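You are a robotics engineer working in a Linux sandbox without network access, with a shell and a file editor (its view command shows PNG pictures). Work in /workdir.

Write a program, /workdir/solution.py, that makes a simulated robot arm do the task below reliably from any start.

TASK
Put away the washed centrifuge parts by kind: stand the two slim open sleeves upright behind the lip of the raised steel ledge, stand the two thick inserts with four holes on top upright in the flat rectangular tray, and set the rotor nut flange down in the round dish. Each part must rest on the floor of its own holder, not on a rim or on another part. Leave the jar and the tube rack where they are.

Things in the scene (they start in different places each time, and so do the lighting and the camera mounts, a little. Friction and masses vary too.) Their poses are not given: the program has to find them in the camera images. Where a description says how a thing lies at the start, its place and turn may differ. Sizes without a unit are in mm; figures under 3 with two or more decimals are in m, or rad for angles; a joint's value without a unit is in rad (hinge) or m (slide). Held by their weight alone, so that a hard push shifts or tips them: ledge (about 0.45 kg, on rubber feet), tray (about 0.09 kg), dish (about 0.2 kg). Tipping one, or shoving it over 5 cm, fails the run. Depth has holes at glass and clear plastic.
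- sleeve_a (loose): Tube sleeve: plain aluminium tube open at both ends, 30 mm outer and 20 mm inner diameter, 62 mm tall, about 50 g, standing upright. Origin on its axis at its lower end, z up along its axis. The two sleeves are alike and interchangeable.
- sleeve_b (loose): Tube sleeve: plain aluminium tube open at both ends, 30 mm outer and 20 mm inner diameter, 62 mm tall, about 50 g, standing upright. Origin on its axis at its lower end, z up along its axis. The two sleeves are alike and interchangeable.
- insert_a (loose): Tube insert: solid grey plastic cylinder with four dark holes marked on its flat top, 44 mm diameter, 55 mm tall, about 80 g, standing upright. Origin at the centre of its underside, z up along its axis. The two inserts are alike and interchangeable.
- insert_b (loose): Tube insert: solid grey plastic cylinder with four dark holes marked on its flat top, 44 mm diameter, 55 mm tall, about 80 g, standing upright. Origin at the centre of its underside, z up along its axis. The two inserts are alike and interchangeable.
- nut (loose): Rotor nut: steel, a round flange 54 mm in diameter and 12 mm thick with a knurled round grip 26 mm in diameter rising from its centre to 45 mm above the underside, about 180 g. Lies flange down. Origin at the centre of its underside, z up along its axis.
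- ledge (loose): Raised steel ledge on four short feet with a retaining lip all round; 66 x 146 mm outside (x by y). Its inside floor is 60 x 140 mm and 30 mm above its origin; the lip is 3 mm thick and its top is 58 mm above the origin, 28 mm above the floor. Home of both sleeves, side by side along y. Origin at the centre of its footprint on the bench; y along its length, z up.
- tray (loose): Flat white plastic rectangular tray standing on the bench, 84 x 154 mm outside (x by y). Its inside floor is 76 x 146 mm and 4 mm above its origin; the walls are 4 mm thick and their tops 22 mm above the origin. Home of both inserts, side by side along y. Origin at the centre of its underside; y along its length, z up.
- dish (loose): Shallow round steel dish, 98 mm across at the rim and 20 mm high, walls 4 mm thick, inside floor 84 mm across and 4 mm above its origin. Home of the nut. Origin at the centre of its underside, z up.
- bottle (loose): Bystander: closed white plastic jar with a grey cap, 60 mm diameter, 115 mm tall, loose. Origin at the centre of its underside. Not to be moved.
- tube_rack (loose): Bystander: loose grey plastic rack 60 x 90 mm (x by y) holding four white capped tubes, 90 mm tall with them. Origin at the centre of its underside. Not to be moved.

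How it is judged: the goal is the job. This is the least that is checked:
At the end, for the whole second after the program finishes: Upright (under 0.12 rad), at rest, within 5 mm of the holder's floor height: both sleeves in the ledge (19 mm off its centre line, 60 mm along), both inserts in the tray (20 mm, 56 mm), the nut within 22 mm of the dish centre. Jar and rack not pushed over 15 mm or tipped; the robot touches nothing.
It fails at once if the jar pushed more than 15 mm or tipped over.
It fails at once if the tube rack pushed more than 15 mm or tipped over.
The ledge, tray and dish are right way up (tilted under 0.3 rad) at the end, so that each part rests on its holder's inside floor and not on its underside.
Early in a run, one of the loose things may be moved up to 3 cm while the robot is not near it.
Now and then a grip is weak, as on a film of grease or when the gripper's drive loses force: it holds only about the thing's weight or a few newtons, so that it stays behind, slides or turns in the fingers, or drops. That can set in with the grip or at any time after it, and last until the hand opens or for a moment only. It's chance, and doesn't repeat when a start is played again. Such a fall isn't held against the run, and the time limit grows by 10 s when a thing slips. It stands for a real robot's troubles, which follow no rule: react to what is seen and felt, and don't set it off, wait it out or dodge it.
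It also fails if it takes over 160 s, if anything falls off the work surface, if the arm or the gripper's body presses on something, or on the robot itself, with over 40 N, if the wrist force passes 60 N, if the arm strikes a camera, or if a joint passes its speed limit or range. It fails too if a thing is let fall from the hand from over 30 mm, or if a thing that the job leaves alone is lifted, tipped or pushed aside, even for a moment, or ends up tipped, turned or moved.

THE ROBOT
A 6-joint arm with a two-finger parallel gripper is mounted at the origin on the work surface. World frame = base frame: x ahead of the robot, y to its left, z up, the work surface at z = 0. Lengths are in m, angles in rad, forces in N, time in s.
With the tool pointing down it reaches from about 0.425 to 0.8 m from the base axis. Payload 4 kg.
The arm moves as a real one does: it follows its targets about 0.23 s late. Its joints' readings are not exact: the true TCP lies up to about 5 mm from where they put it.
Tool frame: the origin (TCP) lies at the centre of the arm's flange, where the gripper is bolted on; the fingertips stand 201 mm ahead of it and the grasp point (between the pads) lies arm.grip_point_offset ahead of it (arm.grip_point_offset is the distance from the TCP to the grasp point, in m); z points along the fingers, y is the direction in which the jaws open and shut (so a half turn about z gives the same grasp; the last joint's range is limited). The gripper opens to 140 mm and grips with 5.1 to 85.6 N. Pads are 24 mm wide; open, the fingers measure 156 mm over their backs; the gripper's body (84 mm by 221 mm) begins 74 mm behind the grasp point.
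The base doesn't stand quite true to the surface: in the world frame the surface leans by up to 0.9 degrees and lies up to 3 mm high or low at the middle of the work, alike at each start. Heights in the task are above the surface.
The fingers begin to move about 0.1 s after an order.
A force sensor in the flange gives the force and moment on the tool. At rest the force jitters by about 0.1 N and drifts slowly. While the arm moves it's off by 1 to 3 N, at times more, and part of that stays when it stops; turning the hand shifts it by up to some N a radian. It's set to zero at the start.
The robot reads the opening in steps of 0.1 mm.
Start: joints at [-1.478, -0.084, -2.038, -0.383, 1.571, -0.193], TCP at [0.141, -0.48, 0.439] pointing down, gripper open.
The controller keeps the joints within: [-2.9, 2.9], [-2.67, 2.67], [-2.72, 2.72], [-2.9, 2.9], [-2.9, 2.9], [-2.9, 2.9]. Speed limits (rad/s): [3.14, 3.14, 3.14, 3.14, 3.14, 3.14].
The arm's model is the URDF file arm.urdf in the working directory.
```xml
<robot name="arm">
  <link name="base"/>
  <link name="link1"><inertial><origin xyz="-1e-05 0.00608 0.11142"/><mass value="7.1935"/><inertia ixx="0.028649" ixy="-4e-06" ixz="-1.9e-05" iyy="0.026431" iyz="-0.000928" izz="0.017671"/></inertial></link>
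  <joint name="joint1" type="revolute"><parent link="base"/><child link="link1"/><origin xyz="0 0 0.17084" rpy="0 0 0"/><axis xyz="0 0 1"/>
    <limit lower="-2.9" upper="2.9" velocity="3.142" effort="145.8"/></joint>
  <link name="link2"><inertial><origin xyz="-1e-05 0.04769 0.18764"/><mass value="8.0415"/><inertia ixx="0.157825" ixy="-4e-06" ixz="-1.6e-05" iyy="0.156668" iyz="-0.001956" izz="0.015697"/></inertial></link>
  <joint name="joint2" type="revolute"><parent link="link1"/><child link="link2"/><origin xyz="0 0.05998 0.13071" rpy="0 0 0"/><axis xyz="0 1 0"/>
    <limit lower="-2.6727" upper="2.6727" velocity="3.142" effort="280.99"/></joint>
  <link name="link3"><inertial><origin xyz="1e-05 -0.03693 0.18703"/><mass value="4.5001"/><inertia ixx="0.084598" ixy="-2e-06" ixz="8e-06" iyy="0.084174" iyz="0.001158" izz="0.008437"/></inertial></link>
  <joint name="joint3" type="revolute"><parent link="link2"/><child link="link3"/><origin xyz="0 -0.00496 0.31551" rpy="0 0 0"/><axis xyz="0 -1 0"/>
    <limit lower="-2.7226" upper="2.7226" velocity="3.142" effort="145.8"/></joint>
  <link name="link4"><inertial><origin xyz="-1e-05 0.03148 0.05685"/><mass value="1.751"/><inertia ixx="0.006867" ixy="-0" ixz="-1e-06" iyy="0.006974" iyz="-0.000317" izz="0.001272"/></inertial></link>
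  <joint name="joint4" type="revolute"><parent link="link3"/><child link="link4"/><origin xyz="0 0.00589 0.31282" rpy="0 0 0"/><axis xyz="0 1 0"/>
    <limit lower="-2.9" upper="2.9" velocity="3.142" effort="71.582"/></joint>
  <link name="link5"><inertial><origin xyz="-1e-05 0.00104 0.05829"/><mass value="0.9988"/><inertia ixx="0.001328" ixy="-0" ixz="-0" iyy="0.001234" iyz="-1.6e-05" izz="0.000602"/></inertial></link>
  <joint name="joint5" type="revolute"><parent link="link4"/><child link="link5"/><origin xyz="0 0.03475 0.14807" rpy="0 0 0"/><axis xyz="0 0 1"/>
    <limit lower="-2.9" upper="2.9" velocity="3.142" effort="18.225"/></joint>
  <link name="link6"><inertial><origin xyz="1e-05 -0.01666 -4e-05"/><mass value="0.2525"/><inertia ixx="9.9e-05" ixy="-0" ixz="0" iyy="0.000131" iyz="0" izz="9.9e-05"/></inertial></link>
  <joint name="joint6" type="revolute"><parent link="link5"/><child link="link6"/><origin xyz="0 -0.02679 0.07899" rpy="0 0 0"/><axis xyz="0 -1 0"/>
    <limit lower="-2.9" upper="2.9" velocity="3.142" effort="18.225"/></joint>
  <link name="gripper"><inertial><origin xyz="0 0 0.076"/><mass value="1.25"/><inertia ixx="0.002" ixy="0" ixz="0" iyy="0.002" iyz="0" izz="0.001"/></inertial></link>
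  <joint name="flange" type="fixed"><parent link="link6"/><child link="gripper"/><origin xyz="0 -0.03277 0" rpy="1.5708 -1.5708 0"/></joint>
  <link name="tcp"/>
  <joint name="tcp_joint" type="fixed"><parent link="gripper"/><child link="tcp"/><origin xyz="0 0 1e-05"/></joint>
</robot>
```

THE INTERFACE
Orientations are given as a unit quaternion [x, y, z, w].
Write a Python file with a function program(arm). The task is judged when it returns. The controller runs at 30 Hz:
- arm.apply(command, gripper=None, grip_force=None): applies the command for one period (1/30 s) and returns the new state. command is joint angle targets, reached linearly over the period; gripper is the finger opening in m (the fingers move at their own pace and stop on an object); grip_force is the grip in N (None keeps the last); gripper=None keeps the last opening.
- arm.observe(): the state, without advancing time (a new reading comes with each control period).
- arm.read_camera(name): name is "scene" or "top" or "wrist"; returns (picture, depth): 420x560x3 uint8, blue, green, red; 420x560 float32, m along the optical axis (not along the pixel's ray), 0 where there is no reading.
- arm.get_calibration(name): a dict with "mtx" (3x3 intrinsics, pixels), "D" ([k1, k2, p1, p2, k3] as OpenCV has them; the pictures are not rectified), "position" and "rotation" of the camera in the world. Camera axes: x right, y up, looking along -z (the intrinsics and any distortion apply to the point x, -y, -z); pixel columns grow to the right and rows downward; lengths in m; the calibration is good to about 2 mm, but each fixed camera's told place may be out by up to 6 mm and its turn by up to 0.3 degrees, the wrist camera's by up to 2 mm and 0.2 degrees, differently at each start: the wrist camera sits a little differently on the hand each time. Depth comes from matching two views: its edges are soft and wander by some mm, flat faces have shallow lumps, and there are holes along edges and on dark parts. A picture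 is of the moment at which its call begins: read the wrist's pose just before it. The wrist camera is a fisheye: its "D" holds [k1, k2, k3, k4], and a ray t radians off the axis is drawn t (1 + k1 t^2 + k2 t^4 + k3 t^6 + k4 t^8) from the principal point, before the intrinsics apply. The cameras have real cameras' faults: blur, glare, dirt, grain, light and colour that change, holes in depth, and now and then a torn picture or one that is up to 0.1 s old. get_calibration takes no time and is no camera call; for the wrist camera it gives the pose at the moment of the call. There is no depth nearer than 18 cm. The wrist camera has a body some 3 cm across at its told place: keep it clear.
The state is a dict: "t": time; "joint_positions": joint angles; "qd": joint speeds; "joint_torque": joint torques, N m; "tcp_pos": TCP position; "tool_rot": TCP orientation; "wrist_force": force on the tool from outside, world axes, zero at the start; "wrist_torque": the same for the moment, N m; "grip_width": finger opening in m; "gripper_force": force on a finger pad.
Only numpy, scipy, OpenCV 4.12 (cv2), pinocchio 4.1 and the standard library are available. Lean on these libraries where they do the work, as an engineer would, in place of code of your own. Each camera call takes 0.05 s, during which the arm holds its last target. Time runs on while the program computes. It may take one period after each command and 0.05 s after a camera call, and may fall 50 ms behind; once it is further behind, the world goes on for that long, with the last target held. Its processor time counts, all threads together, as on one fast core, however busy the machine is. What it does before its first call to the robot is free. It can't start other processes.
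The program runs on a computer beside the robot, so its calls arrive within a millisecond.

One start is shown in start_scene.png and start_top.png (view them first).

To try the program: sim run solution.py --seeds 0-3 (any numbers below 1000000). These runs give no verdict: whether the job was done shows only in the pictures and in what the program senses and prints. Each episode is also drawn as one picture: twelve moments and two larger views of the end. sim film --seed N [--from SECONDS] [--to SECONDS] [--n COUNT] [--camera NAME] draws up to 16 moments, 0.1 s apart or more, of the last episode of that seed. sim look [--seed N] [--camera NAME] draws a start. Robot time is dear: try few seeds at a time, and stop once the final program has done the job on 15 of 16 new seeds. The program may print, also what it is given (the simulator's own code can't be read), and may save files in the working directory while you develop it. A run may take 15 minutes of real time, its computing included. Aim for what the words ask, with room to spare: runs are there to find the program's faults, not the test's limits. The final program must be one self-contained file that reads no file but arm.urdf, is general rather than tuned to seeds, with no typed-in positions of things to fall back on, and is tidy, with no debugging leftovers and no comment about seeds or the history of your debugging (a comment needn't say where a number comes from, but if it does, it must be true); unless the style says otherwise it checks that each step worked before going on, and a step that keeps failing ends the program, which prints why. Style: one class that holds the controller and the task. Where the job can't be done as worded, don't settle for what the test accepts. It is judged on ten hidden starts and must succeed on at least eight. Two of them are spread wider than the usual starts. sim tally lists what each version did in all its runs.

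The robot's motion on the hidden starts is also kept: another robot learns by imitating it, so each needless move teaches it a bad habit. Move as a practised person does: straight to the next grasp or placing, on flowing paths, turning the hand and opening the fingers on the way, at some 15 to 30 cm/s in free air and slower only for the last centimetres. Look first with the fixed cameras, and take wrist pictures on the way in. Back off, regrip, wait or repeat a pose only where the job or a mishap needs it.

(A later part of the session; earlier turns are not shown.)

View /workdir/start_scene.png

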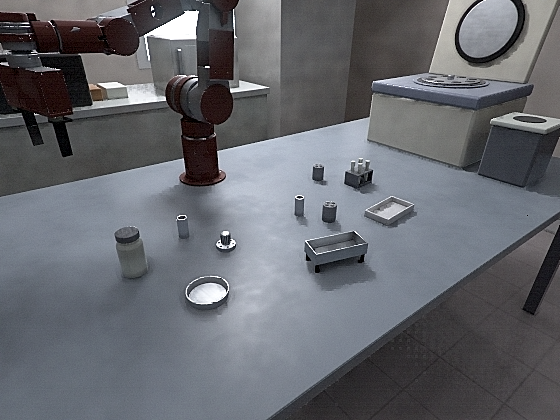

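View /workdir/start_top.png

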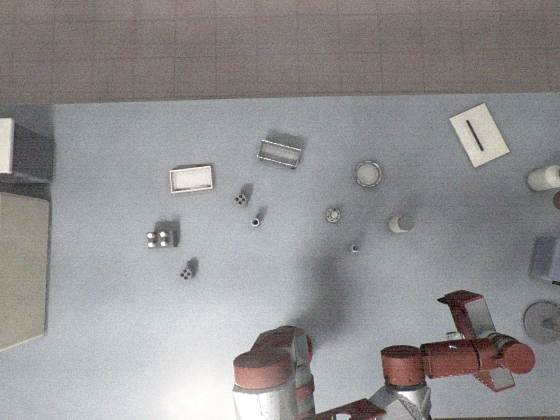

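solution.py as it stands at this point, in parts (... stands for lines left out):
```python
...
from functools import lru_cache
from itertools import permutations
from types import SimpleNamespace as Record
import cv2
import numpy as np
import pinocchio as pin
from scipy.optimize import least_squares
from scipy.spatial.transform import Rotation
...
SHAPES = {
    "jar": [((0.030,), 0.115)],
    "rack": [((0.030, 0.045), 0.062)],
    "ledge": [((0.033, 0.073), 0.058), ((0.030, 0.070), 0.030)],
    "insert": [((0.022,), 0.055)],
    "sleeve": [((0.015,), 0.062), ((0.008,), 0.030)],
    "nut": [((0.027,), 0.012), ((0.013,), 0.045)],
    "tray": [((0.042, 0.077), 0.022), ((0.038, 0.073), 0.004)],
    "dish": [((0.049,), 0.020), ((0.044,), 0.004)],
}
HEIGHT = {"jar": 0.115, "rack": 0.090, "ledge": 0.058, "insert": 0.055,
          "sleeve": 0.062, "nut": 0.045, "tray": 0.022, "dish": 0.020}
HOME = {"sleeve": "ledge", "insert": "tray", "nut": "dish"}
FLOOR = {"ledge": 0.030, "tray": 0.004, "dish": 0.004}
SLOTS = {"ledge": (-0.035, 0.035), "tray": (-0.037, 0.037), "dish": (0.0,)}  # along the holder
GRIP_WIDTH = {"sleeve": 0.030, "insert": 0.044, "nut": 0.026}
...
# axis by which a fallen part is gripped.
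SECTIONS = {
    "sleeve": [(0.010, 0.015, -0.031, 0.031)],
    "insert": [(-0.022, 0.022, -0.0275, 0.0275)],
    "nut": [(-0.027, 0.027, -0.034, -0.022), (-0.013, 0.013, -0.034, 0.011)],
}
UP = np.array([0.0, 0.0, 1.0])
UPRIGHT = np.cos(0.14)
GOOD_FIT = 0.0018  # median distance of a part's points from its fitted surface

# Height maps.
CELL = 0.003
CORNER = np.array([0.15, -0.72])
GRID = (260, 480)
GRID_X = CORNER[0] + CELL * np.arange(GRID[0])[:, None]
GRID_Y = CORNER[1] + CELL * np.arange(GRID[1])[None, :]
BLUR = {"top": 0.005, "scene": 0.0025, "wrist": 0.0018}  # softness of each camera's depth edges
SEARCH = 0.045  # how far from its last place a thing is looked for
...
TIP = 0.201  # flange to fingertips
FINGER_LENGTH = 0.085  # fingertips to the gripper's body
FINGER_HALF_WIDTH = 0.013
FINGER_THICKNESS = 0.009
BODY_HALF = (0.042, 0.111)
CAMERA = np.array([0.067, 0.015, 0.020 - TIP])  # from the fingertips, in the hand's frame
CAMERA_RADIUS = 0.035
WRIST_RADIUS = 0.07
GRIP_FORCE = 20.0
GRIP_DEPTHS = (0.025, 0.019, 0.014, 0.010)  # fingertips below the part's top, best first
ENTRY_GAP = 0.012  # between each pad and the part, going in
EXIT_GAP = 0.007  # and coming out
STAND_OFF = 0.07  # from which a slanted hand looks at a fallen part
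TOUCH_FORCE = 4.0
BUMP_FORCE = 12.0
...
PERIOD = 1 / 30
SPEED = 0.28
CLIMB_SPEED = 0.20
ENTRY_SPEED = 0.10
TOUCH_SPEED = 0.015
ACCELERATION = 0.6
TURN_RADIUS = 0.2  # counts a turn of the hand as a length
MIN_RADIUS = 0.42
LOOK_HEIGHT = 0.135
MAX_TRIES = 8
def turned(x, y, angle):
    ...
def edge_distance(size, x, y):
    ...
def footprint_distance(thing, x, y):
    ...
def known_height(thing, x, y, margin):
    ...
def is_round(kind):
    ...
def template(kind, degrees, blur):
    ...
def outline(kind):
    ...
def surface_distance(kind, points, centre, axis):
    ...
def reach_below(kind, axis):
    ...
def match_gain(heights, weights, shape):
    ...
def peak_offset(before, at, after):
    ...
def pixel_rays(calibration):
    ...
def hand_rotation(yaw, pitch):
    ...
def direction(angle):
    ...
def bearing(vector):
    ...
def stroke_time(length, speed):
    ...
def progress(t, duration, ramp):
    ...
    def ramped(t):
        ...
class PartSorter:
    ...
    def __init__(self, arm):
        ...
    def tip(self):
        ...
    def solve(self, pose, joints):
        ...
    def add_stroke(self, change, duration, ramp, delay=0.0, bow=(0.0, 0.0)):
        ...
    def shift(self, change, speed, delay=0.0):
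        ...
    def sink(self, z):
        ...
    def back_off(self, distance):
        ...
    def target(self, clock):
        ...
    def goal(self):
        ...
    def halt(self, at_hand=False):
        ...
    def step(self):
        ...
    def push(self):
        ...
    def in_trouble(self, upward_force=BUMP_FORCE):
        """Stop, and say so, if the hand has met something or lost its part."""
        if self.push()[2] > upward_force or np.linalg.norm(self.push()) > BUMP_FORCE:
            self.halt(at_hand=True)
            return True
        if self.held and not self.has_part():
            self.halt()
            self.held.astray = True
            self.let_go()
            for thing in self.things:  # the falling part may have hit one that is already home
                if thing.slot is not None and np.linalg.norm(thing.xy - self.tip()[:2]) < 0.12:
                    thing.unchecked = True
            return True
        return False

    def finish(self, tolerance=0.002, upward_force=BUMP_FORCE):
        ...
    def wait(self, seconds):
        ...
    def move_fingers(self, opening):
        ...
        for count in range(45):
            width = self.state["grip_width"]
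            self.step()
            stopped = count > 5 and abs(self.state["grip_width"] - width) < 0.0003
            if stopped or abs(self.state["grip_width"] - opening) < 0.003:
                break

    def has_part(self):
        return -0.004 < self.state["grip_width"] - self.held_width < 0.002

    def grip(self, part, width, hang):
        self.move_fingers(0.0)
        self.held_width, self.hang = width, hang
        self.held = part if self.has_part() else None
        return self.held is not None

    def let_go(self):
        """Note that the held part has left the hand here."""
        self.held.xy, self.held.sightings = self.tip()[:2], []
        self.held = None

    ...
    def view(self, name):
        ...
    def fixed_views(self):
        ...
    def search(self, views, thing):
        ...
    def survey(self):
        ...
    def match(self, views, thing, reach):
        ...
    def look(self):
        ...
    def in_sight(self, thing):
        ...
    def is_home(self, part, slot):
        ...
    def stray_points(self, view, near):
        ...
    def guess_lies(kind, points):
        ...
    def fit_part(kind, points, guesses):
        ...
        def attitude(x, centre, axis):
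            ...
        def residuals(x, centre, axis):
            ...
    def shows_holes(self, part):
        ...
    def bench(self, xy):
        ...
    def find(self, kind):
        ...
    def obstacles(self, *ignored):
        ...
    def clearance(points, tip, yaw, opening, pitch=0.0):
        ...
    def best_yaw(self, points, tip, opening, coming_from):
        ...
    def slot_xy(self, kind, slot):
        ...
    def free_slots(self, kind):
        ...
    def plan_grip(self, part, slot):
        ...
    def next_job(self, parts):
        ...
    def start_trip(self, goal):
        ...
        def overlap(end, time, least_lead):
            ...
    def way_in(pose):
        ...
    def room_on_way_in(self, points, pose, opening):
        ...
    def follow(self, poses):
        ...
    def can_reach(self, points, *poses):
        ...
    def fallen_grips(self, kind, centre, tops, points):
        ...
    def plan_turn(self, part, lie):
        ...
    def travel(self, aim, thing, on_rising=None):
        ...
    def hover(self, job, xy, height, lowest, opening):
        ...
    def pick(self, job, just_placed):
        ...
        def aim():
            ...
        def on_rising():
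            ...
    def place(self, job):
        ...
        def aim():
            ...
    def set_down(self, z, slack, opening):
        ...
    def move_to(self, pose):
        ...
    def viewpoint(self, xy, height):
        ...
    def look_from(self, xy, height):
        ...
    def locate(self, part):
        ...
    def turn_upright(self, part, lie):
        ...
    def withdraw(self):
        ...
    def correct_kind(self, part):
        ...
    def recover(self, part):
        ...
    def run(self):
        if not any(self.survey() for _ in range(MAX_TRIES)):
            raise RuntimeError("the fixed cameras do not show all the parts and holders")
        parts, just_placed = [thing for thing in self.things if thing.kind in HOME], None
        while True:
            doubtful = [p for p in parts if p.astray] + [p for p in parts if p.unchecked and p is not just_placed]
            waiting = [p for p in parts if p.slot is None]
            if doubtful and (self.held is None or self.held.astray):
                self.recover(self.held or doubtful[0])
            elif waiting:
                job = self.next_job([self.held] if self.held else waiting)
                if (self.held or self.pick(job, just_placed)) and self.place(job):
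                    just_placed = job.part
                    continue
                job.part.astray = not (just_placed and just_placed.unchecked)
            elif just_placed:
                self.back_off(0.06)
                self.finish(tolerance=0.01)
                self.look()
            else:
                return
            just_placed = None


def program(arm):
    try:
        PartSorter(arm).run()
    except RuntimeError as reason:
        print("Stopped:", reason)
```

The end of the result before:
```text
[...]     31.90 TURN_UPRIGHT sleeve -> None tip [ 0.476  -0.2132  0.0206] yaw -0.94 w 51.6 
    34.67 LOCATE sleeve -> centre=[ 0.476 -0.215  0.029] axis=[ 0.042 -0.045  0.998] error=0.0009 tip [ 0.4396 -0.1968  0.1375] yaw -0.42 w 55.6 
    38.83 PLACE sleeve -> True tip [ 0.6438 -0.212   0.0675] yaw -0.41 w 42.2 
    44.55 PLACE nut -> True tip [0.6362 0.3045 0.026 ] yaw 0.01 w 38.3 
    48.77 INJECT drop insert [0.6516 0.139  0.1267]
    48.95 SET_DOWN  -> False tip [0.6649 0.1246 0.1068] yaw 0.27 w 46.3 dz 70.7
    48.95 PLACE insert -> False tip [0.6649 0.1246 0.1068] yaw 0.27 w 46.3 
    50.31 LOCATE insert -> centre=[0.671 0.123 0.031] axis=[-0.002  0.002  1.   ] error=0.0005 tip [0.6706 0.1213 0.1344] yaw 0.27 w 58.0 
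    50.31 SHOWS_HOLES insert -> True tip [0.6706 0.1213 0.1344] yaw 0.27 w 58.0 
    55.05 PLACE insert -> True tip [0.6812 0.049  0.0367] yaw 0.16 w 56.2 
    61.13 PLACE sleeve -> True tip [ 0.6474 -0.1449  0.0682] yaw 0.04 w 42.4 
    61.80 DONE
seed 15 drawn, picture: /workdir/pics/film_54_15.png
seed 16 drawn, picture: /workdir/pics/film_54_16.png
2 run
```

```bash
cd /workdir; python3 - <<'E'
s=open('solution.py').read()
def rep(a,b):
    global s
    assert s.count(a)==1,(s.count(a),a)
    s=s.replace(a,b)
rep("np.cos(0.14)","np.cos(0.22)  # a part that leans on something is tilted further than this")
rep('''    def has_part(self):
        return -0.004 < self.state["grip_width"] - self.held_width < 0.002

    def grip(self, part, width, hang):
        self.move_fingers(0.0)
        self.held_width, self.hang = width, hang
        self.held = part if self.has_part() else None
''','''    def grip(self, part, width, hang):
        """Shut the fingers. True if they stop at the part's width."""
        self.move_fingers(0.0)
        self.held_width, self.hang = width, hang
        self.held = part if -0.004 < self.state["grip_width"] - width < 0.002 else None
''')
rep("if self.held and not self.has_part():",'if self.held and self.state["grip_width"] < self.held_width - 0.004:')
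rep('''            else:
                return
            just_placed = None
''','''            else:
                break
            just_placed = None
        for part in parts:
            holder = self.find(HOME[part.kind])
            across, along = 1000 * np.array(turned(*(part.xy - holder.xy), holder.yaw))
            print(f"{part.kind} stands in the {holder.kind}, {abs(across):.0f} mm across and {abs(along):.0f} mm "
                  f"along from its centre, after {part.mishaps} recoveries")
''')
open('solution.py','w').write(s)
E
cat solution.py | sed -n 195,1100p > /tmp/x; head -c 29000 /tmp/x
```

```bash
tail -c +29001 /tmp/x
```

```text


def progress(t, duration, ramp):
    """Share of a stroke done at time t: steady speed between two cosine ramps."""
    def ramped(t):
        inside = np.clip(t, 0, ramp)
        return (inside - ramp / np.pi * np.sin(np.pi * inside / ramp)) / 2 + np.maximum(t - ramp, 0)
    return (ramped(t) - ramped(t - duration + ramp)) / (duration - ramp)


class PartSorter:
    """The controller and the task."""

    def __init__(self, arm):
        cv2.setNumThreads(1)
        self.model = pin.buildModelFromUrdf("arm.urdf")
        self.data = self.model.createData()
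        self.tcp_frame = self.model.getFrameId("tcp")
        for kind in SHAPES:
            for degrees in [0] if is_round(kind) else range(0, 180, 3):
                for blur in BLUR.values():
                    template(kind, degrees, blur)

        self.arm = arm
        self.rays = {name: pixel_rays(arm.get_calibration(name)) for name in BLUR}
        self.state = arm.observe()
        self.joints = np.array(self.state["joint_positions"])
        self.opening = self.state["grip_width"]
        self.velocity = np.zeros(3)
        self.rest_force = np.zeros(3)
        rotation = Rotation.from_quat(self.state["tool_rot"]).as_matrix()
        self.origin = np.r_[self.tip(), bearing(rotation[:, 0]), 0.0]
        self.strokes = []
        self.clock = 0.0
        self.entry_time = 0.0  # from when a last descent runs on smoothly from the trip

        self.things = []
        self.planes = [np.zeros(3)]  # the bench, as the last wrist pictures saw it
        self.held = None
        self.held_width = 0.0
        self.hang = 0.0  # how far the held part reaches below the fingertips

    # ---------------------------------------------------------------- control

    def tip(self):
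        axis = Rotation.from_quat(self.state["tool_rot"]).apply([0, 0, 1])
        return self.state["tcp_pos"] + TIP * axis

    def solve(self, pose, joints):
        """Joint angles for a hand pose, starting from the given ones; None if there are none."""
        rotation = hand_rotation(pose[3], pose[4])
        position = pose[:3] - TIP * rotation[:, 2]
        for _ in range(40):
            jacobian = pin.computeFrameJacobian(self.model, self.data, joints, self.tcp_frame,
                                                pin.LOCAL_WORLD_ALIGNED)
            frame = pin.updateFramePlacement(self.model, self.data, self.tcp_frame)
            error = np.r_[position - frame.translation, pin.log3(rotation @ frame.rotation.T)]
            if np.linalg.norm(error) < 1e-5:
                return joints if np.all(np.abs(joints) < self.model.upperPositionLimit - 0.05) else None
            change = np.linalg.solve(jacobian.T @ jacobian + 1e-5 * np.eye(6), jacobian.T @ error)
            joints = joints + change / max(1.0, np.abs(change).max() / 0.3)
        return None

    def add_stroke(self, change, duration, ramp, delay=0.0, bow=(0.0, 0.0)):
        self.strokes.append(Record(change=np.asarray(change, float), start=self.clock + delay,
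                                   duration=duration, ramp=ramp, bow=np.r_[bow, 0, 0, 0]))

    def shift(self, change, speed, delay=0.0):
        """Add a straight stroke to whatever motion is under way; returns the time until it ends."""
        length = np.linalg.norm(np.r_[change[:3], TURN_RADIUS * np.asarray(change[3:])])
        duration, ramp = stroke_time(length, speed)
        self.add_stroke(change, duration, ramp, delay)
        return delay + duration

    def sink(self, z):
        """Run on from the present trip straight down to z."""
        return self.shift([0, 0, z - self.goal()[2], 0, 0], ENTRY_SPEED, max(self.entry_time - self.clock, 0))

    def back_off(self, distance):
        """Draw the fingers back along their own length."""
        self.shift(np.r_[-distance * hand_rotation(*self.goal()[3:])[:, 2], 0, 0], CLIMB_SPEED)

    def target(self, clock):
        pose = self.origin.copy()
        for stroke in self.strokes:
            share = progress(clock - stroke.start, stroke.duration, stroke.ramp)
            pose += share * stroke.change + 4 * share * (1 - share) * stroke.bow
        return pose

    def goal(self):
        return self.origin + sum(stroke.change for stroke in self.strokes)

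    def halt(self, at_hand=False):
        """End all strokes at the present target or, after a contact, where the hand really is."""
        self.origin, self.strokes = self.target(self.clock), []
        if at_hand:
            self.origin[:3] = self.tip()

    def step(self):
        """One control period. Time spent on a picture is made up, so that the speed stays even."""
        self.clock += PERIOD + min(self.arm.observe()["t"] - self.state["t"], 0.05)
        for stroke in [s for s in self.strokes if s.start + s.duration <= self.clock]:
            self.origin = self.origin + stroke.change
        self.strokes = [s for s in self.strokes if s.start + s.duration > self.clock]
        joints = self.solve(self.target(self.clock), self.joints)
        if joints is None:
            raise RuntimeError("the path leaves the arm's reach")
        self.joints = self.joints + np.clip(joints - self.joints, -0.085, 0.085)
        tip, time = self.tip(), self.state["t"]
        self.state = self.arm.apply(self.joints, gripper=self.opening, grip_force=GRIP_FORCE)
        self.velocity = (self.tip() - tip) / (self.state["t"] - time)
        self.rest_force += 0.06 * np.clip(self.push(), -2, 2)

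    def push(self):
        """The outside force on the hand, without the sensor's slow drift."""
        return self.state["wrist_force"] - self.rest_force

    def in_trouble(self, upward_force=BUMP_FORCE):
        """Stop, and say so, if the hand has met something or lost its part."""
        if self.push()[2] > upward_force or np.linalg.norm(self.push()) > BUMP_FORCE:
            self.halt(at_hand=True)
            return True
        if self.held and self.state["grip_width"] < self.held_width - 0.004:
            self.halt()
            self.held.astray = True
            self.let_go()
            for thing in self.things:  # the falling part may have hit one that is already home
                if thing.slot is not None and np.linalg.norm(thing.xy - self.tip()[:2]) < 0.12:
                    thing.unchecked = True
            return True
        return False

    def finish(self, tolerance=0.002, upward_force=BUMP_FORCE):
        """Run until the hand has arrived. False if it had to stop short."""
        deadline = max([s.start + s.duration for s in self.strokes], default=self.clock) + 1.0
        while self.clock < deadline and (self.strokes or np.linalg.norm(self.tip() - self.origin[:3]) > tolerance):
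            self.step()
            if self.in_trouble(upward_force):
                return False
        return True

    def wait(self, seconds):
        for _ in range(round(seconds / PERIOD)):
            self.step()

    def move_fingers(self, opening):
        """Open or shut, and wait until the fingers are there or have stopped on something."""
        self.opening = opening
        for count in range(45):
            width = self.state["grip_width"]
            self.step()
            stopped = count > 5 and abs(self.state["grip_width"] - width) < 0.0003
            if stopped or abs(self.state["grip_width"] - opening) < 0.003:
                break

    def grip(self, part, width, hang):
        """Shut the fingers. True if they stop at the part's width."""
        self.move_fingers(0.0)
        self.held_width, self.hang = width, hang
        self.held = part if -0.004 < self.state["grip_width"] - width < 0.002 else None
        return self.held is not None

    def let_go(self):
        """Note that the held part has left the hand here."""
        self.held.xy, self.held.sightings = self.tip()[:2], []
        self.held = None

    # ------------------------------------------------------------- perception

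    def view(self, name):
        """Take a picture and turn its depth into a map of heights above the bench."""
        calibration = self.arm.get_calibration(name)
        depth = self.arm.read_camera(name)[1]
        valid = depth > 0
        if name == "wrist":  # the hand is too near for depth, and has a false fringe
            hand = cv2.morphologyEx((~valid).astype(np.uint8), cv2.MORPH_OPEN, np.ones((5, 5)))
            valid &= cv2.dilate(hand, np.ones((5, 5))) == 0
        rotation = Rotation.from_quat(calibration["rotation"]).as_matrix()
        points = (self.rays[name][valid] * depth[valid][:, None]) @ rotation.T + calibration["position"]
        cells = np.rint((points[:, :2] - CORNER) / CELL).astype(int)
        keep = (cells >= 0).all(1) & (cells < GRID).all(1) & (points[:, 2] > -0.04) & (points[:, 2] < 0.15)
        points, cells = points[keep], cells[keep]
        if len(points) < 2000:
            return None

        basis, z = np.c_[points[::11, :2], np.ones(len(points[::11]))], points[::11, 2]
        residual = z - np.median(z)
        for tolerance in (0.012, 0.006, 0.004):
            flat = np.abs(residual) < tolerance
            plane = np.linalg.lstsq(basis[flat], z[flat], rcond=None)[0]
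            residual = z - basis @ plane
        points[:, 2] -= points[:, :2] @ plane[:2] + plane[2]

        heights = np.full(GRID[0] * GRID[1], -1, np.float32)
        np.maximum.at(heights, cells[:, 0] * GRID[1] + cells[:, 1], points[:, 2].astype(np.float32))
        weights = (heights > -1).astype(np.float32).reshape(GRID)
        heights = heights.reshape(GRID) * weights
        cover = cv2.blur(weights, (3, 3))
        gaps = (weights == 0) & (cover > 0.4)
        heights[gaps] = cv2.blur(heights, (3, 3))[gaps] / cover[gaps]
        weights[gaps] = 1
        return Record(heights=heights, weights=weights, blur=BLUR[name], plane=plane, points=points)

    def fixed_views(self):
        """Both fixed cameras' maps, slid onto each other to take out their mounting errors."""
        top, scene = self.view("top"), self.view("scene")
        if top is None or scene is None:
            return [view for view in (top, scene) if view is not None]
        first, second = (np.clip(view.heights, 0, 0.06) for view in (top, scene))
        overlap = cv2.matchTemplate(cv2.GaussianBlur(second, (0, 0), 1.5), first[8:-8, 8:-8], cv2.TM_CCORR)
        offset = np.array(np.unravel_index(overlap.argmax(), overlap.shape)) - 8
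        for view, cells in ((top, offset // 2), (scene, offset // 2 - offset)):
            view.heights = np.roll(view.heights, cells, (0, 1))
            view.weights = np.roll(view.weights, cells, (0, 1))
        return [top, scene]

    def search(self, views, thing):
        """Look for a thing all over the work area, away from the other things. True if it is there."""
        x, y = GRID_X[::2], GRID_Y[:, ::2]
        free = (np.abs(np.hypot(x, y) - 0.625) < 0.295).astype(np.float32)
        for other in self.things:
            if other is not thing and other is not self.held:
                free *= footprint_distance(other, x, y) > 0.012
        candidates = []
        for degrees in [0] if is_round(thing.kind) else range(0, 180, 15):
            gain = sum(match_gain(view.heights[::2, ::2], view.weights[::2, ::2] * free,
                                  template(thing.kind, degrees, view.blur)[::2, ::2]) for view in views)
            candidates.append((gain.max(), degrees, np.unravel_index(gain.argmax(), gain.shape)))
        _, degrees, cell = max(candidates)
        thing.xy, thing.yaw, thing.sightings = CORNER + 2 * CELL * np.array(cell), np.radians(degrees), []
        found = self.match(views, thing, 0.012)
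        if found is not None:
            thing.xy, thing.yaw, thing.top = found.xy, found.yaw, found.top
        return found is not None

    def survey(self):
        """Find all ten things with the fixed cameras, the bulkiest first. True if all are found.

        From this far the nut passes for a sleeve, so it is told from them by its height.
        """
        views, self.things = self.fixed_views(), []
        for kind in ("jar", "rack", "ledge", "insert", "insert", "sleeve", "sleeve", "sleeve", "tray", "dish"):
            thing = Record(kind=kind, xy=None, yaw=0.0,
                           base=0.0,  # height of what it stands on
                           top=0.0,  # its measured height above that
                           sightings=[], seen=-np.inf,  # by the wrist camera
                           slot=None,  # a part's place in its holder, once it is there
                           unchecked=False,  # home, but not yet seen to stand there
                           astray=False,  # not known to stand upright at xy
                           top_side=None,  # where the holes of a fallen insert face, if that is known
                           mishaps=0)
            if not (views and self.search(views, thing)):
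                return False
            self.things.append(thing)
        min((t for t in self.things if t.kind == "sleeve"), key=lambda t: t.top).kind = "nut"
        return True

    def match(self, views, thing, reach):
        """Fit a thing's shape near its last place, with all other things blanked out."""
        half = len(template(thing.kind, 0, BLUR["top"])) // 2
        span = half + int(reach / CELL)
        centre = np.rint((thing.xy - CORNER) / CELL).astype(int)
        rows, columns = (slice(max(c - span, 0), max(c + span + 1, 0)) for c in centre)
        x, y = GRID_X[rows], GRID_Y[:, columns]
        if sum(view.weights[rows, columns].sum() for view in views) < 50:
            return None
        free = np.ones((x.size, y.size), np.float32)
        for other in self.things:
            absent = other is thing or other is self.held or other.astray
            if not absent and np.linalg.norm(other.xy - thing.xy) < 0.22:
                free *= known_height(other, x, y, 0.005) < thing.base + 0.003
        ceiling = max(HEIGHT[thing.kind], 0.062 if thing.kind == "nut" else 0) + 0.012
        maps = []
        for view in views:
            heights = np.maximum(view.heights[rows, columns] - np.float32(thing.base), 0)
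            maps.append((heights, view.weights[rows, columns] * free * (heights < ceiling), view.blur))

        middle = 3 * round(np.degrees(thing.yaw) / 3)
        turns = [0] if is_round(thing.kind) else list(range(middle - 12, middle + 13, 3))
        distance = np.hypot(x - thing.xy[0], y - thing.xy[1])
        prior = (distance <= reach) * (1 - 0.1 * distance / reach)
        gains = np.array([sum(match_gain(h, w, template(thing.kind, turn % 180, blur)) for h, w, blur in maps)
                          for turn in turns])
        k, i, j = np.unravel_index((gains * prior).argmax(), gains.shape)
        if not (half <= i < x.size - half and half <= j < y.size - half):
            return None

        patch = np.s_[i - half:i + half + 1, j - half:j + half + 1]
        shapes = [template(thing.kind, turns[k] % 180, blur) for _, _, blur in maps]
        in_sight = sum((w[patch] * shape ** 2).sum() for (_, w, _), shape in zip(maps, shapes))
        share = in_sight / sum((shape ** 2).sum() for shape in shapes)
        if share < 0.3 or gains[k, i, j] < 0.3 * in_sight:
            return None
        heights, weights, _ = maps[-1]
        crown = heights[patch][(shapes[-1] > 0.6 * shapes[-1].max()) & (weights[patch] > 0)]
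        xy = np.array([x[i, 0] + CELL * peak_offset(*gains[k, i - 1:i + 2, j]),
                       y[0, j] + CELL * peak_offset(*gains[k, i, j - 1:j + 2])])
        return Record(xy=xy, yaw=np.radians(turns[k]), top=np.percentile(crown, 85) if crown.size else 0.0,
                      share=share)

    def look(self):
        """Take a wrist picture and update every thing that it shows well.

        A picture may be late, which misplaces things while the hand moves fast, so such sightings
        are outvoted by their neighbours; those from a slow hand stand alone.
        """
        steady = np.linalg.norm(self.velocity[:2]) < 0.05
        camera = self.tip()[:2]
        view = self.view("wrist")
        if view is None:
            return None
        self.planes = self.planes[-2:] + [view.plane]
        for thing in self.things:
            distance = np.linalg.norm(thing.xy - camera)
            if thing is self.held or thing.astray or distance > 0.33:
                continue
            found = self.match([view], thing, SEARCH)
            if found is None or (found.share < 0.7 and distance > 0.1):
                continue
            if steady and found.share > 0.6 and distance < 0.15:
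                thing.sightings = [found, found]
            else:
                earlier = thing.sightings[-2:] or [Record(xy=thing.xy, yaw=thing.yaw, top=found.top)]
                thing.sightings = earlier + [found]
            thing.xy, thing.yaw, thing.top = (
                np.median([getattr(s, field) for s in thing.sightings], axis=0) for field in ("xy", "yaw", "top"))
            thing.seen = self.clock
            if thing.unchecked and self.in_sight(thing) and self.is_home(thing, thing.slot):
                thing.unchecked = False
        return view

    def in_sight(self, thing):
        """Whether a recent wrist picture showed the thing where it is thought to be, a part upright."""
        if self.clock - thing.seen > 0.6 or not thing.sightings:
            return False
        last = thing.sightings[-1]
        upright = thing.kind not in HOME or abs(last.top - HEIGHT[thing.kind]) < 0.006
        return upright and np.linalg.norm(last.xy - thing.xy) < 0.004

    def is_home(self, part, slot):
        on_floor = abs(part.base - FLOOR[HOME[part.kind]]) < 0.004
        return on_floor and np.linalg.norm(part.xy - self.slot_xy(part.kind, slot)) < 0.012

    def stray_points(self, view, near):
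        """The points of the largest lump that no known thing accounts for, favouring one near a spot."""
        if view is None:
            return None
        known = np.max([known_height(thing, GRID_X, GRID_Y, 3.3 * view.blur) for thing in self.things
                        if not thing.astray], axis=0)
        stray = (view.heights > known + 0.004 + 2.8 * view.blur) & (np.abs(np.hypot(GRID_X, GRID_Y) - 0.6) < 0.33)
        solid = cv2.morphologyEx(stray.astype(np.uint8), cv2.MORPH_OPEN, np.ones((3, 3)))
        count, labels, stats, centres = cv2.connectedComponentsWithStats(solid)
        area = stats[1:, cv2.CC_STAT_AREA]
        distance = np.linalg.norm(CORNER + CELL * centres[1:, ::-1] - near, axis=1)
        score = area * (area > 35) * (area < 900) / (0.1 + distance)
        if count < 2 or score.max() == 0:
            return None
        lump = cv2.dilate((labels == 1 + score.argmax()).astype(np.uint8), np.ones((7, 7))) > 0
        rows, columns = np.rint((view.points[:, :2] - CORNER) / CELL).astype(int).T
        return view.points[lump[rows, columns] & (view.points[:, 2] > known[rows, columns] + 0.006)]

    @staticmethod
    def guess_lies(kind, points):
        """Rough (gripping point, axis) pairs for a part that is standing, leaning or lying."""
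        tilts, sweep = ((0.6, 1.97), 2 * np.pi) if kind == "nut" else ((0.5, -0.5, np.pi / 2), np.pi)
        axes = [UP, -UP] if kind == "nut" else [UP]
        axes += [np.r_[np.sin(tilt) * direction(angle), np.cos(tilt)]
                 for tilt in tilts for angle in np.arange(0, sweep, np.pi / 8)]
        top = np.percentile(points[:, 2], 97)
        middle = np.percentile(points[points[:, 2] > top - 0.028, :2], [3, 97], axis=0).mean(axis=0)
        inset = (SECTIONS[kind][0][2] + SECTIONS[kind][-1][3]) / 2
        return [(np.r_[middle - inset * axis[:2], top - reach_below(kind, -axis)], axis) for axis in axes]

    @staticmethod
    def fit_part(kind, points, guesses):
        """How a part lies: the gripping point and axis that fit its points best."""
        points = points[::1 + len(points) // 300]

        def attitude(x, centre, axis):
            return centre + 0.005 * x[:3], Rotation.from_rotvec(0.2 * x[3:]).apply(axis)

        def residuals(x, centre, axis):
            return np.r_[1000 * surface_distance(kind, points, *attitude(x, centre, axis)), 0.1 * x[3:]]

        guesses.sort(key=lambda guess: np.abs(residuals(np.zeros(6), *guess)).mean())
        fits = [(least_squares(residuals, np.zeros(6), args=guess, loss="soft_l1", max_nfev=20), guess)
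                for guess in guesses[:6]]
        fit, guess = min(fits, key=lambda item: item[0].cost)
        centre, axis = attitude(fit.x, *guess)
        return Record(centre=centre, axis=axis, error=np.median(np.abs(fit.fun)) / 1000)

    def shows_holes(self, part):
        """Whether the upper face of a standing insert has the fourfold pattern of the holes."""
        ring = 0.012 * direction(np.linspace(0, 2 * np.pi, 32, endpoint=False)).T + part.xy
        ring = np.c_[ring, np.full(len(ring), self.bench(part.xy) + part.base + HEIGHT["insert"])]
        for _ in range(3):
            camera = self.arm.get_calibration("wrist")
            grey = self.arm.read_camera("wrist")[0].mean(axis=2).astype(np.float32)
            rays = Rotation.from_quat(camera["rotation"]).inv().apply(ring - camera["position"]) * [1, -1, -1]
            pixels = cv2.fisheye.distortPoints((rays[:, :2] / rays[:, 2:])[None], camera["mtx"], camera["D"])
            spectrum = np.abs(np.fft.rfft(cv2.remap(grey, pixels.astype(np.float32), None, cv2.INTER_LINEAR)[0]))
            if spectrum[4] > 0.011 * spectrum[0]:
                return True
            self.step()
        return False

    def bench(self, xy):
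        return float(np.median(np.array(self.planes) @ np.r_[xy[:2], 1]))

    def find(self, kind):
        return next(thing for thing in self.things if thing.kind == kind)

    # --------------------------------------------------------------- planning

    def obstacles(self, *ignored):
        """Edge points of the things on the bench: x, y, height, and the berth to give them in passing."""
        points = []
        for thing in self.things:
            if thing is not self.held and not any(thing is other for other in ignored):
                x, y, z = outline(thing.kind).T
                x, y = turned(x, y, -thing.yaw)
                wary = thing.kind in ("jar", "rack") or self.clock - thing.seen > 4.0
                points.append(np.c_[x + thing.xy[0], y + thing.xy[1], z + thing.base,
                                    np.full(len(x), 0.045 if wary else 0.02)])
        return np.vstack(points)

    @staticmethod
    def clearance(points, tip, yaw, opening, pitch=0.0):
        """Room between the points and the hand, with all that its fingers sweep as they shut.

        Room beyond the fingertips or the body counts double, because heights are known best.
        """
        x, y, z = ((points[:, :3] - tip) @ hand_rotation(yaw, pitch)).T
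        fingers = np.maximum(edge_distance((FINGER_HALF_WIDTH, opening / 2 + FINGER_THICKNESS), x, y), 2 * z)
        body = np.maximum(edge_distance(BODY_HALF, x, y), 2 * (z + FINGER_LENGTH))
        camera = np.linalg.norm(np.c_[x, y, z] - CAMERA, axis=1) - CAMERA_RADIUS
        return min(fingers.min(), body.min(), camera.min())

    def best_yaw(self, points, tip, opening, coming_from):
        """The hand's turn with room to spare, little turning and the camera outward; and its cost."""
        points = points[np.hypot(*(points[:, :2] - tip[:2]).T) < 0.15]
        outward = bearing(tip)
        yaws = outward + np.radians(np.arange(-100, 101, 5))
        room = np.array([self.clearance(points, tip, yaw, opening) if len(points) else 1.0 for yaw in yaws])
        cost = (np.maximum(0.014 - room, 0) / 0.003) ** 2 + 0.6 * (yaws - outward) ** 2 + 0.6 * (yaws - coming_from) ** 2
        return yaws[cost.argmin()], cost.min()

    def slot_xy(self, kind, slot):
        holder = self.find(HOME[kind])
        return holder.xy + slot * direction(holder.yaw + np.pi / 2)

    def free_slots(self, kind):
        return [s for s in SLOTS[HOME[kind]] if not any(t.kind == kind and t.slot == s for t in self.things)]

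    def plan_grip(self, part, slot):
        """How deep to grip a part, and the hand's turn at both ends, so that it meets nothing."""
        points, width = self.obstacles(part), GRIP_WIDTH[part.kind]
        plans = []
        for rank, depth in enumerate(GRIP_DEPTHS):
            hang = HEIGHT[part.kind] - depth
            pick, pick_cost = self.best_yaw(points, np.r_[part.xy, part.base + hang],
                                            width + 2 * ENTRY_GAP, self.goal()[3])
            place, place_cost = self.best_yaw(points, np.r_[self.slot_xy(part.kind, slot), FLOOR[HOME[part.kind]] + hang],
                                              width + 2 * EXIT_GAP, pick)
            plans.append(Record(part=part, slot=slot, hang=hang, yaw=pick, cost=pick_cost + place_cost + 2.0 * rank))
            if plans[-1].cost < 2.0 * (rank + 1):
                break
        return min(plans, key=lambda plan: plan.cost)

    def next_job(self, parts):
        """The first move of the shortest round, putting off parts that are still hemmed in."""
        slots = {kind: [(s, self.slot_xy(kind, s)) for s in self.free_slots(kind)] for kind in HOME}
        start, shortest = self.goal()[:2], {}
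        for order in permutations(range(len(parts))):
            for flips in ((a, b) for a in (1, -1) for b in (1, -1)):
                queues = {kind: slots[kind][::flip] for kind, flip in zip(HOME, flips + (1,))}
                stops = [queues[parts[i].kind].pop() for i in order]
                path = [start] + [xy for i, (_, end) in zip(order, stops) for xy in (parts[i].xy, end)]
                length = np.hypot(*np.diff(path, axis=0).T).sum()
                first = (order[0], stops[0][0])
                shortest[first] = min(length, shortest.get(first, np.inf))
        best, best_cost = None, np.inf
        for (index, slot), length in sorted(shortest.items(), key=lambda item: item[1]):
            if length < best_cost:
                plan = self.plan_grip(parts[index], slot)
                cost = length + 0.1 * max(plan.cost - 4, 0)
                if cost < best_cost:
                    best, best_cost = plan, cost
        return best

    def start_trip(self, goal):
        """Up, across and down as three strokes, overlapped as far as the things below allow."""
        start = self.goal()
        across = (goal - start) * [1, 1, 0, 1, 1]
        length = np.linalg.norm(np.r_[across[:2], TURN_RADIUS * across[3:]])
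        middle = (start[:2] + goal[:2]) / 2
        slanted = abs(start[4]) + abs(goal[4]) > 0.01
        least_bow = max(min(MIN_RADIUS, np.hypot(*goal[:2])) - np.linalg.norm(middle), 0)
        shares = np.linspace(0, 1, 41)
        for extra in (0.0, 0.04, -0.04, 0.08, 0.12, 0.0):  # bow the path outward or inward to stay in reach
            bow = (least_bow + extra) * direction(bearing(middle))
            path = start + shares[:, None] * across
            path[:, :2] += (4 * shares * (1 - shares))[:, None] * bow
            path[:, 2] = LOOK_HEIGHT
            if not slanted or all(self.follow(path[::4])):
                break

        points = self.obstacles()
        x, y = turned(points[:, 0] - path[:, :1], points[:, 1] - path[:, 1:2], path[:, 3:4])
        margin = points[:, 3]
        reach = max(self.opening, self.state["grip_width"]) / 2 + FINGER_THICKNESS
        below = self.hang + 0.028 if self.held else 0.018
        needed = np.maximum(
            np.where(edge_distance((0.027 if self.held else FINGER_HALF_WIDTH, reach), x, y) < margin,
                     points[:, 2], 0).max(axis=1) + below,
            np.where(edge_distance(BODY_HALF, x, y) < margin, points[:, 2], 0).max(axis=1) + 0.02 - FINGER_LENGTH)
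        if slanted:  # pass above everything
            needed = np.maximum(needed, HEIGHT["jar"] + 0.02)
        needed += self.bench(middle)
        crest = max(needed.max() + min(0.012, 0.05 * length), start[2], goal[2] + min(0.03, 0.2 * length))

        duration, ramp = stroke_time(length, SPEED)
        time = np.arange(0, duration, PERIOD)
        share = progress(time, duration, ramp)
        under_way = (share * length > 0.002) & ((1 - share) * length > 0.002)
        time, needed = time[under_way], np.interp(share[under_way], shares, needed) - 1e-6

        def overlap(end, time, least_lead):
            """The gentlest stroke from height end to the crest, and how early it must begin."""
            shortest, ramp = stroke_time(crest - end, CLIMB_SPEED)
            longest = stroke_time(crest - end, ENTRY_SPEED)[0]
            for lead in np.arange(least_lead if crest - end > 0.005 else 0.0, shortest + 0.1, 0.05):
                for span in np.linspace(np.clip(longest, shortest, max(shortest, lead + duration)), shortest, 5):
                    if np.all(end + (crest - end) * progress(time + lead, span, ramp) >= needed):
                        return span,
```

```text
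 ramp, lead
            return shortest, ramp, shortest

        up, up_ramp, lead = overlap(start[2], time, 0.2)
        down, down_ramp, lag = overlap(goal[2], duration - time, 0.3)
        self.add_stroke([0, 0, crest - start[2], 0, 0], up, up_ramp)
        self.add_stroke(across, duration, ramp, lead, bow)
        self.add_stroke([0, 0, goal[2] - crest, 0, 0], down, down_ramp, max(lead + duration + lag - down, 0))
        self.entry_time = self.clock + lead + duration + max(lag - 0.27, 0)

    @staticmethod
    def way_in(pose):
        """Poses from high above down to the stand-off, and from there along the fingers to pose."""
        stand_off = pose - np.r_[STAND_OFF * hand_rotation(*pose[3:])[:, 2], 0, 0]
        above = np.r_[stand_off[:2], LOOK_HEIGHT + 0.02, pose[3:]]
        return np.r_[np.linspace(above, stand_off, 5), np.linspace(stand_off, pose, 5)[1:]]

    def room_on_way_in(self, points, pose, opening):
        return min(self.clearance(points, p[:3], p[3], opening, p[4]) for p in self.way_in(pose))

    def follow(self, poses):
        """For each pose in turn, whether the arm gets there with its elbow neither straight nor folded."""
        joints = self.joints
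        for pose in poses:
            joints = self.solve(pose, joints)
            yield joints is not None and 0.5 < abs(joints[2]) < 2.62

    def can_reach(self, points, *poses):
        """Whether the arm gets to each of the poses in turn, its wrist clear of the points and bench."""
        path = [self.goal()]
        for way in map(self.way_in, poses):
            path += [*np.linspace(path[-1], way[0], 8)[1:], *way[2::2], way[0]]
        for reached in self.follow(path):
            wrist = np.linspace(self.data.oMi[4].translation, self.data.oMi[6].translation, 5)
            room = np.linalg.norm(points[:, None, :3] - wrist, axis=2).min()
            if not reached or min(room, wrist[:, 2].min() - 0.05) < WRIST_RADIUS:
                return False
        return True

    def fallen_grips(self, kind, centre, tops, points):
        """Grips with room on a fallen part whose top is to be one of the given ends, best first.

        The hand slants towards the top to take the part and the other way to set it down. Failing
        that, a grip that does not turn it may still get it out of an awkward spot.
        """
        outward, width, options = bearing(centre), GRIP_WIDTH[kind], []
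        for top in tops:
            tilt = np.arccos(np.clip(top[2], -1, 1))
            turn = tilt if tilt < 1.75 else np.pi / 2
            for heading in [bearing(top)] if tilt < 2.8 else outward + np.radians(np.arange(-90, 91, 30)):
                for share in (0.5, 0.4, 0.6):
                    options += [(top, heading, share * turn, -turn, width),
                                (top, heading + np.pi, -share * turn, turn, width)]
        top = tops[0]
        for pitch in (0.0, 0.6):  # the slant reaches nearer to the robot's base
            if top[2] > UPRIGHT:
                options += [(top, outward + angle, pitch, 0.0, width) for angle in (0, -0.6, 0.6)]
            if abs(top[2]) < 0.7:
                options += [(top, bearing(top) + angle, pitch, 0.0, width) for angle in (0, np.pi)]
            if abs(top[2]) < 0.1:
                options += [(top, bearing(top) + angle, pitch, 0.0, HEIGHT[kind]) for angle in (-np.pi / 2, np.pi / 2)]

        grips, ground = [], max(centre[2] - reach_below(kind, top), 0)
        for top, yaw, pitch, turn, width in options:
            yaw = outward + (yaw - outward + np.pi) % (2 * np.pi) - np.pi
            tip = centre + (TIP - self.arm.grip_point_offset) * hand_rotation(yaw, pitch)[:, 2]
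            tip[2] = max(tip[2], ground + FINGER_HALF_WIDTH * abs(np.sin(pitch)) + 0.005)
            for lift in (0.0, 0.010) if pitch == 0 else (0.0,):  # a shallow grip clears a low wall
                pose = np.r_[tip + lift * UP, yaw, pitch]
                room, gap = max((min(self.room_on_way_in(points, pose, width + 2 * gap), gap), gap)
                                for gap in (ENTRY_GAP, 0.008, 0.005))
                if room > 0.002 and abs(yaw - outward) < 2.6:
                    cost = 0.2 * abs(yaw - outward) + abs(pitch + turn / 2) + 2.5 * (turn == 0) + 100 * lift - 400 * room
                    grips.append(Record(top=top, pose=pose, turn=turn, width=width, gap=gap, cost=cost))
        return sorted(grips, key=lambda grip: grip.cost)

    def plan_turn(self, part, lie):
        """A grip on a fallen part, with a free spot at which to set it down nearer to upright."""
        points = self.obstacles(part)
        either_end = part.kind != "nut" and part.top_side is None and lie.axis[2] < 0.3
        spots = [radius * direction(angle) for radius in np.arange(0.48, 0.69, 0.04)
                 for angle in np.arange(-0.7, 0.71, 0.07)]
        landings = [(spot, bearing(spot) + k * np.pi / 6) for spot in spots for k in range(-4, 5)
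                    if np.hypot(*(points[:, :2] - spot).T).min() > 0.06]
        for plan in self.fallen_grips(part.kind, lie.centre, [lie.axis, -lie.axis][:1 + either_end], points):
            if not self.can_reach(points, plan.pose):
                continue
            taken, pitch = hand_rotation(*plan.pose[3:]), plan.pose[4] + plan.turn
            landings.sort(key=lambda end: np.linalg.norm(end[0] - lie.centre[:2]) + 0.1 * abs(end[1] - plan.pose[3]))
            for spot, yaw in landings[:300]:
                change = hand_rotation(yaw, pitch) @ taken.T
                plan.spot, plan.new_top = spot, change @ plan.top
                centre = np.r_[spot, reach_below(part.kind, plan.new_top)]
                plan.end = np.r_[centre + change @ (plan.pose[:3] - lie.centre), yaw, pitch]
                poses = [plan.end]
                if plan.new_top[2] < 0.7:  # it will still be lying, so the next grip needs room too
                    side = (bearing(plan.new_top) - bearing(spot) + np.pi) % (2 * np.pi) - np.pi
                    if abs(side) > 1.9:
                        continue
                    poses.append(np.r_[spot, 0.012, bearing(spot) + side, np.pi / 4])
                if (all(self.room_on_way_in(points, pose, plan.width + 2 * ENTRY_GAP) > 0.015 for pose in poses)
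                        and self.can_reach(points, plan.pose, *poses)):
                    return plan
        raise RuntimeError(f"there is no room to take up the fallen {part.kind}")

    # ------------------------------------------------------------------- task

    def travel(self, aim, thing, on_rising=None):
        """Go to the pose that aim() gives, correcting it with wrist pictures of thing on the way.

        Returns, with the hand still under way, as soon as a picture from close by confirms the aim.
        False after any trouble, if on_rising() objects, or if the thing is not as it should be.
        """
        self.start_trip(aim())
        distance = np.linalg.norm(self.goal()[:2] - self.tip()[:2])
        marks = [mark for mark in (0.24, 0.11) if mark < distance - 0.02]
        rise_to, last_look, close_looks = self.tip()[2] + 0.04, -np.inf, 0
        while close_looks < 7:
            self.step()
            if self.in_trouble():
                return False
            distance = np.linalg.norm(self.goal()[:2] - self.tip()[:2])
            close = distance < 0.025 and self.clock > self.entry_time - 0.25
            risen = on_rising is not None and (self.tip()[2] > rise_to or close)
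            if self.clock < last_look + 0.2 or not (close or risen or (marks and distance < marks[0])):
                continue
            marks, last_look = [mark for mark in marks if mark < distance], self.clock
            self.look()
            if risen:
                if not on_rising():
                    break
                on_rising = None
            change = aim() - self.goal()
            duration = self.shift(change, ENTRY_SPEED)
            if np.linalg.norm(change[:2]) > 0.005 or abs(change[3]) > 0.05:
                self.entry_time = max(self.entry_time, self.clock + duration - 0.1)
            elif close and self.in_sight(thing):
                return True
            close_looks += close
        self.halt()
        return False

    def hover(self, job, xy, height, lowest, opening):
        """A pose above xy. It keeps the job's yaw unless the hand then lacks room further down."""
        points, tip = self.obstacles(job.part), np.r_[xy, lowest]
        if self.clearance(points, tip, job.yaw, opening) < 0.006:
            job.yaw = self.best_yaw(points, tip, opening, job.yaw)[0]
        return np.r_[xy, self.bench(xy) + height, job.yaw, 0.0]

    def pick(self, job, just_placed):
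        """Fetch the job's part. The part placed before it is checked as the hand rises from it."""
        part = job.part
        opening = GRIP_WIDTH[part.kind] + 2 * ENTRY_GAP

        def aim():
            return self.hover(job, part.xy, part.base + HEIGHT[part.kind] + 0.018, part.base + job.hang, opening)

        def on_rising():
            self.opening = opening
            return not just_placed.unchecked

        if just_placed is None:
            self.opening = opening
        if not self.travel(aim, part, on_rising if just_placed else None):
            return False
        self.sink(self.bench(part.xy) + part.base + job.hang)
        return self.finish(tolerance=0.005) and self.grip(part, GRIP_WIDTH[part.kind], job.hang)

    def place(self, job):
        part, holder = job.part, self.find(HOME[job.part.kind])
        opening, lowest = GRIP_WIDTH[part.kind] + 2 * EXIT_GAP, FLOOR[holder.kind] + self.hang
        job.yaw = self.best_yaw(self.obstacles(), np.r_[self.slot_xy(part.kind, job.slot), lowest], opening, job.yaw)[0]

        def aim():
            return self.hover(job, self.slot_xy(part.kind, job.slot), HEIGHT[holder.kind] + self.hang + 0.022,
                              lowest, opening)

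        grip_depth = HEIGHT[part.kind] - self.hang
        if not (self.travel(aim, holder) and self.set_down(self.bench(self.goal()) + lowest, grip_depth, opening)):
            return False
        part.base, part.slot, part.unchecked = FLOOR[holder.kind], job.slot, True
        return True

    def set_down(self, z, slack, opening):
        """Sink to just above z, creep until the part is felt to stand, and open the fingers.

        A part that has slid in the fingers lands early, by up to slack; earlier still, something is
        in its way. A weak grip lets it slide back unfelt, so the creep ends a little below z.
        """
        arrival = self.sink(z + 0.003)
        self.add_stroke([0, 0, -0.009, 0, 0], 0.009 / TOUCH_SPEED + 0.1, 0.1, arrival - 0.15)
        self.finish(upward_force=TOUCH_FORCE)
        if self.held and z + 0.005 < self.tip()[2] < z + slack:  # early: make sure that it does stand
            self.wait(0.2)
            self.shift([0, 0, z - 0.006 - self.goal()[2], 0, 0], 2 * TOUCH_SPEED)
            self.finish(upward_force=TOUCH_FORCE)
        if self.held is None or self.tip()[2] > z + slack:
            return False
        self.move_fingers(opening)
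        self.let_go()
        return True

    def move_to(self, pose):
        self.start_trip(pose)
        return self.finish()

    def viewpoint(self, xy, height):
        """The pose with the wrist camera about above xy, or as near as the arm gets."""
        spot = np.clip(np.linalg.norm(xy) - 0.04, MIN_RADIUS - 0.025, 0.76) * direction(bearing(xy))
        return np.r_[spot, self.bench(spot) + height, bearing(xy), 0.0]

    def look_from(self, xy, height):
        self.move_to(self.viewpoint(xy, height))

    def locate(self, part):
        """Find a part that has gone astray, and tell how it lies once it is at rest."""
        previous, misses = None, 0
        for _ in range(16):
            points = self.stray_points(self.look(), part.xy)
            from_wrist = points is not None
            if not from_wrist:
                points = self.stray_points(self.view("top"), part.xy)
            if points is None:  # hidden by the arm: look where it fell, then from further back
                misses += 1
                if misses == 1:
                    self.look_from(part.xy, LOOK_HEIGHT)
                elif misses < 4:
                    self.look_from(MIN_RADIUS * direction(bearing(part.xy) + 0.4 * (-1) ** misses), 2 * LOOK_HEIGHT)
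                else:
                    break
                continue
            part.xy = points[:, :2].mean(axis=0)
            ahead, aside = turned(*(part.xy - self.tip()[:2]), self.goal()[3])
            framed = -0.015 < ahead < 0.15 and abs(aside) < 0.09 and self.goal()[2] < 1.4 * LOOK_HEIGHT
            best_there_is = np.linalg.norm((self.viewpoint(part.xy, LOOK_HEIGHT) - self.goal())[:3]) < 0.02
            if not (from_wrist and (framed or best_there_is)):
                self.look_from(part.xy, LOOK_HEIGHT)
                continue
            lie = self.fit_part(part.kind, points, self.guess_lies(part.kind, points))
            if lie.error < GOOD_FIT:
                if previous and np.linalg.norm(lie.centre - previous.centre) < 0.003:
                    return lie
                previous = lie
            self.wait(0.1)
        raise RuntimeError(f"the {part.kind} cannot be found again")

    def turn_upright(self, part, lie):
        """Take up a fallen part and set it down in the open, turned by up to a quarter turn."""
        plan = self.plan_turn(part, lie)
        self.opening = plan.width + 2 * plan.gap
        plan.pose[2] += self.bench(plan.pose)
        if not self.move_to(self.way_in(plan.pose)[4]):
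            return
        points = self.stray_points(self.look(), part.xy)
        closer = self.fit_part(part.kind, points, [(lie.centre, lie.axis)]) if points is not None else None
        if closer and closer.error < GOOD_FIT:
            if np.linalg.norm(closer.centre - lie.centre) > 0.015:
                return
            plan.pose[:2] += (closer.centre - lie.centre)[:2]
        self.shift(plan.pose - self.goal(), ENTRY_SPEED)
        if not (self.finish() and self.grip(part, plan.width, 0.035)):
            return
        known, part.top_side = part.top_side is not None, None
        plan.end[2] += self.bench(plan.end)
        self.start_trip(plan.end + [0, 0, 0.03, 0, 0])
        while self.clock < self.entry_time and not self.in_trouble():
            self.step()
        if self.held and self.strokes and self.set_down(plan.end[2], 0.03, plan.width + 2 * ENTRY_GAP):
            part.xy, part.base = plan.spot, 0.0
            if known and plan.new_top[2] < 0.7:
                part.top_side = plan.new_top
        elif self.held:
            raise RuntimeError(f"the hand met something while turning the {part.kind}")

    def withdraw(self):
        """Get the hand clear after a mishap, upright and high enough to see."""
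        if self.held is None:
            self.move_fingers(max(self.state["grip_width"] + 0.004, self.held_width + 2 * EXIT_GAP))
        pose = self.goal()
        slanted = abs(pose[4]) > 0.01
        self.back_off(STAND_OFF if slanted else np.clip(LOOK_HEIGHT - pose[2], 0.0, LOOK_HEIGHT))
        self.wait(0.4)
        self.finish()
        if slanted:
            self.look_from(pose[:2], LOOK_HEIGHT)

    def correct_kind(self, part):
        """Swap labels if the wrist camera shows that the survey took a sleeve for the nut or back."""
        other_kind = {"sleeve": "nut", "nut": "sleeve"}.get(part.kind)
        others = [thing for thing in self.things if thing.kind == other_kind and thing.slot is None]
        if others and part.sightings and part.base == 0 and abs(part.top - HEIGHT[other_kind]) < 0.004:
            other = min(others, key=lambda thing: abs(thing.top - HEIGHT[part.kind]))
            if abs(other.top - HEIGHT[other_kind]) > 0.003:
                part.kind, other.kind = other.kind, part.kind

    def recover(self, part):
        """One round of putting a mishap right: find the part and, if it has fallen over, turn it."""
        part.mishaps += 1
        if part.mishaps > MAX_TRIES:
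            raise RuntimeError(f"the {part.kind} is still not in place after {MAX_TRIES} recoveries")
        self.correct_kind(part)
        part.astray, part.unchecked, part.slot = True, False, None
        self.withdraw()
        if self.held:  # the way or the holder was not as expected
            part.astray = False
            holder = self.find(HOME[part.kind])
            self.look_from(holder.xy, LOOK_HEIGHT + 0.03)
            view = self.look()
            if view is not None and not self.in_sight(holder):
                self.search(self.fixed_views() + [view], holder)
            return

        lie = self.locate(part)
        if part.kind != "nut" and lie.axis @ (UP if part.top_side is None else part.top_side) < 0:
            lie.axis = -lie.axis
        part.xy, part.sightings = lie.centre[:2], []
        standing = abs(lie.axis[2]) > UPRIGHT
        if standing:
            lie.axis = np.sign(lie.axis[2]) * UP
        base = lie.centre[2] - reach_below(part.kind, lie.axis)
        support = max(float(known_height(thing, *part.xy, 0.0)) for thing in self.things if not thing.astray)
        part.base = support if abs(base - support) < 0.006 else max(base, 0.0)
        if standing and part.kind == "insert":
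            lie.axis, part.top_side = (UP, None) if self.shows_holes(part) else (-UP, -UP)
        if lie.axis[2] < UPRIGHT or np.linalg.norm(part.xy) < MIN_RADIUS:
            self.turn_upright(part, lie)
        else:
            part.slot = next((slot for slot in self.free_slots(part.kind) if self.is_home(part, slot)), None)
            part.astray = False

    def run(self):
        if not any(self.survey() for _ in range(MAX_TRIES)):
            raise RuntimeError("the fixed cameras do not show all the parts and holders")
        parts, just_placed = [thing for thing in self.things if thing.kind in HOME], None
        while True:
            doubtful = [p for p in parts if p.astray] + [p for p in parts if p.unchecked and p is not just_placed]
            waiting = [p for p in parts if p.slot is None]
            if doubtful and (self.held is None or self.held.astray):
                self.recover(self.held or doubtful[0])
            elif waiting:
                job = self.next_job([self.held] if self.held else waiting)
                if (self.held or self.pick(job, just_placed)) and self.place(job):
                    just_placed = job.part
                    continue
                job.part.astray = not (just_placed and just_placed.unchecked)
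            elif just_placed:
                self.back_off(0.06)
                self.finish(tolerance=0.01)
                self.look()
            else:
                break
            just_placed = None
        for part in parts:
            holder = self.find(HOME[part.kind])
            across, along = 1000 * np.array(turned(*(part.xy - holder.xy), holder.yaw))
            print(f"{part.kind} stands in the {holder.kind}, {abs(across):.0f} mm across and {abs(along):.0f} mm "
                  f"along from its centre, after {part.mishaps} recoveries")


def program(arm):
    try:
        PartSorter(arm).run()
    except RuntimeError as reason:
        print("Stopped:", reason)
```

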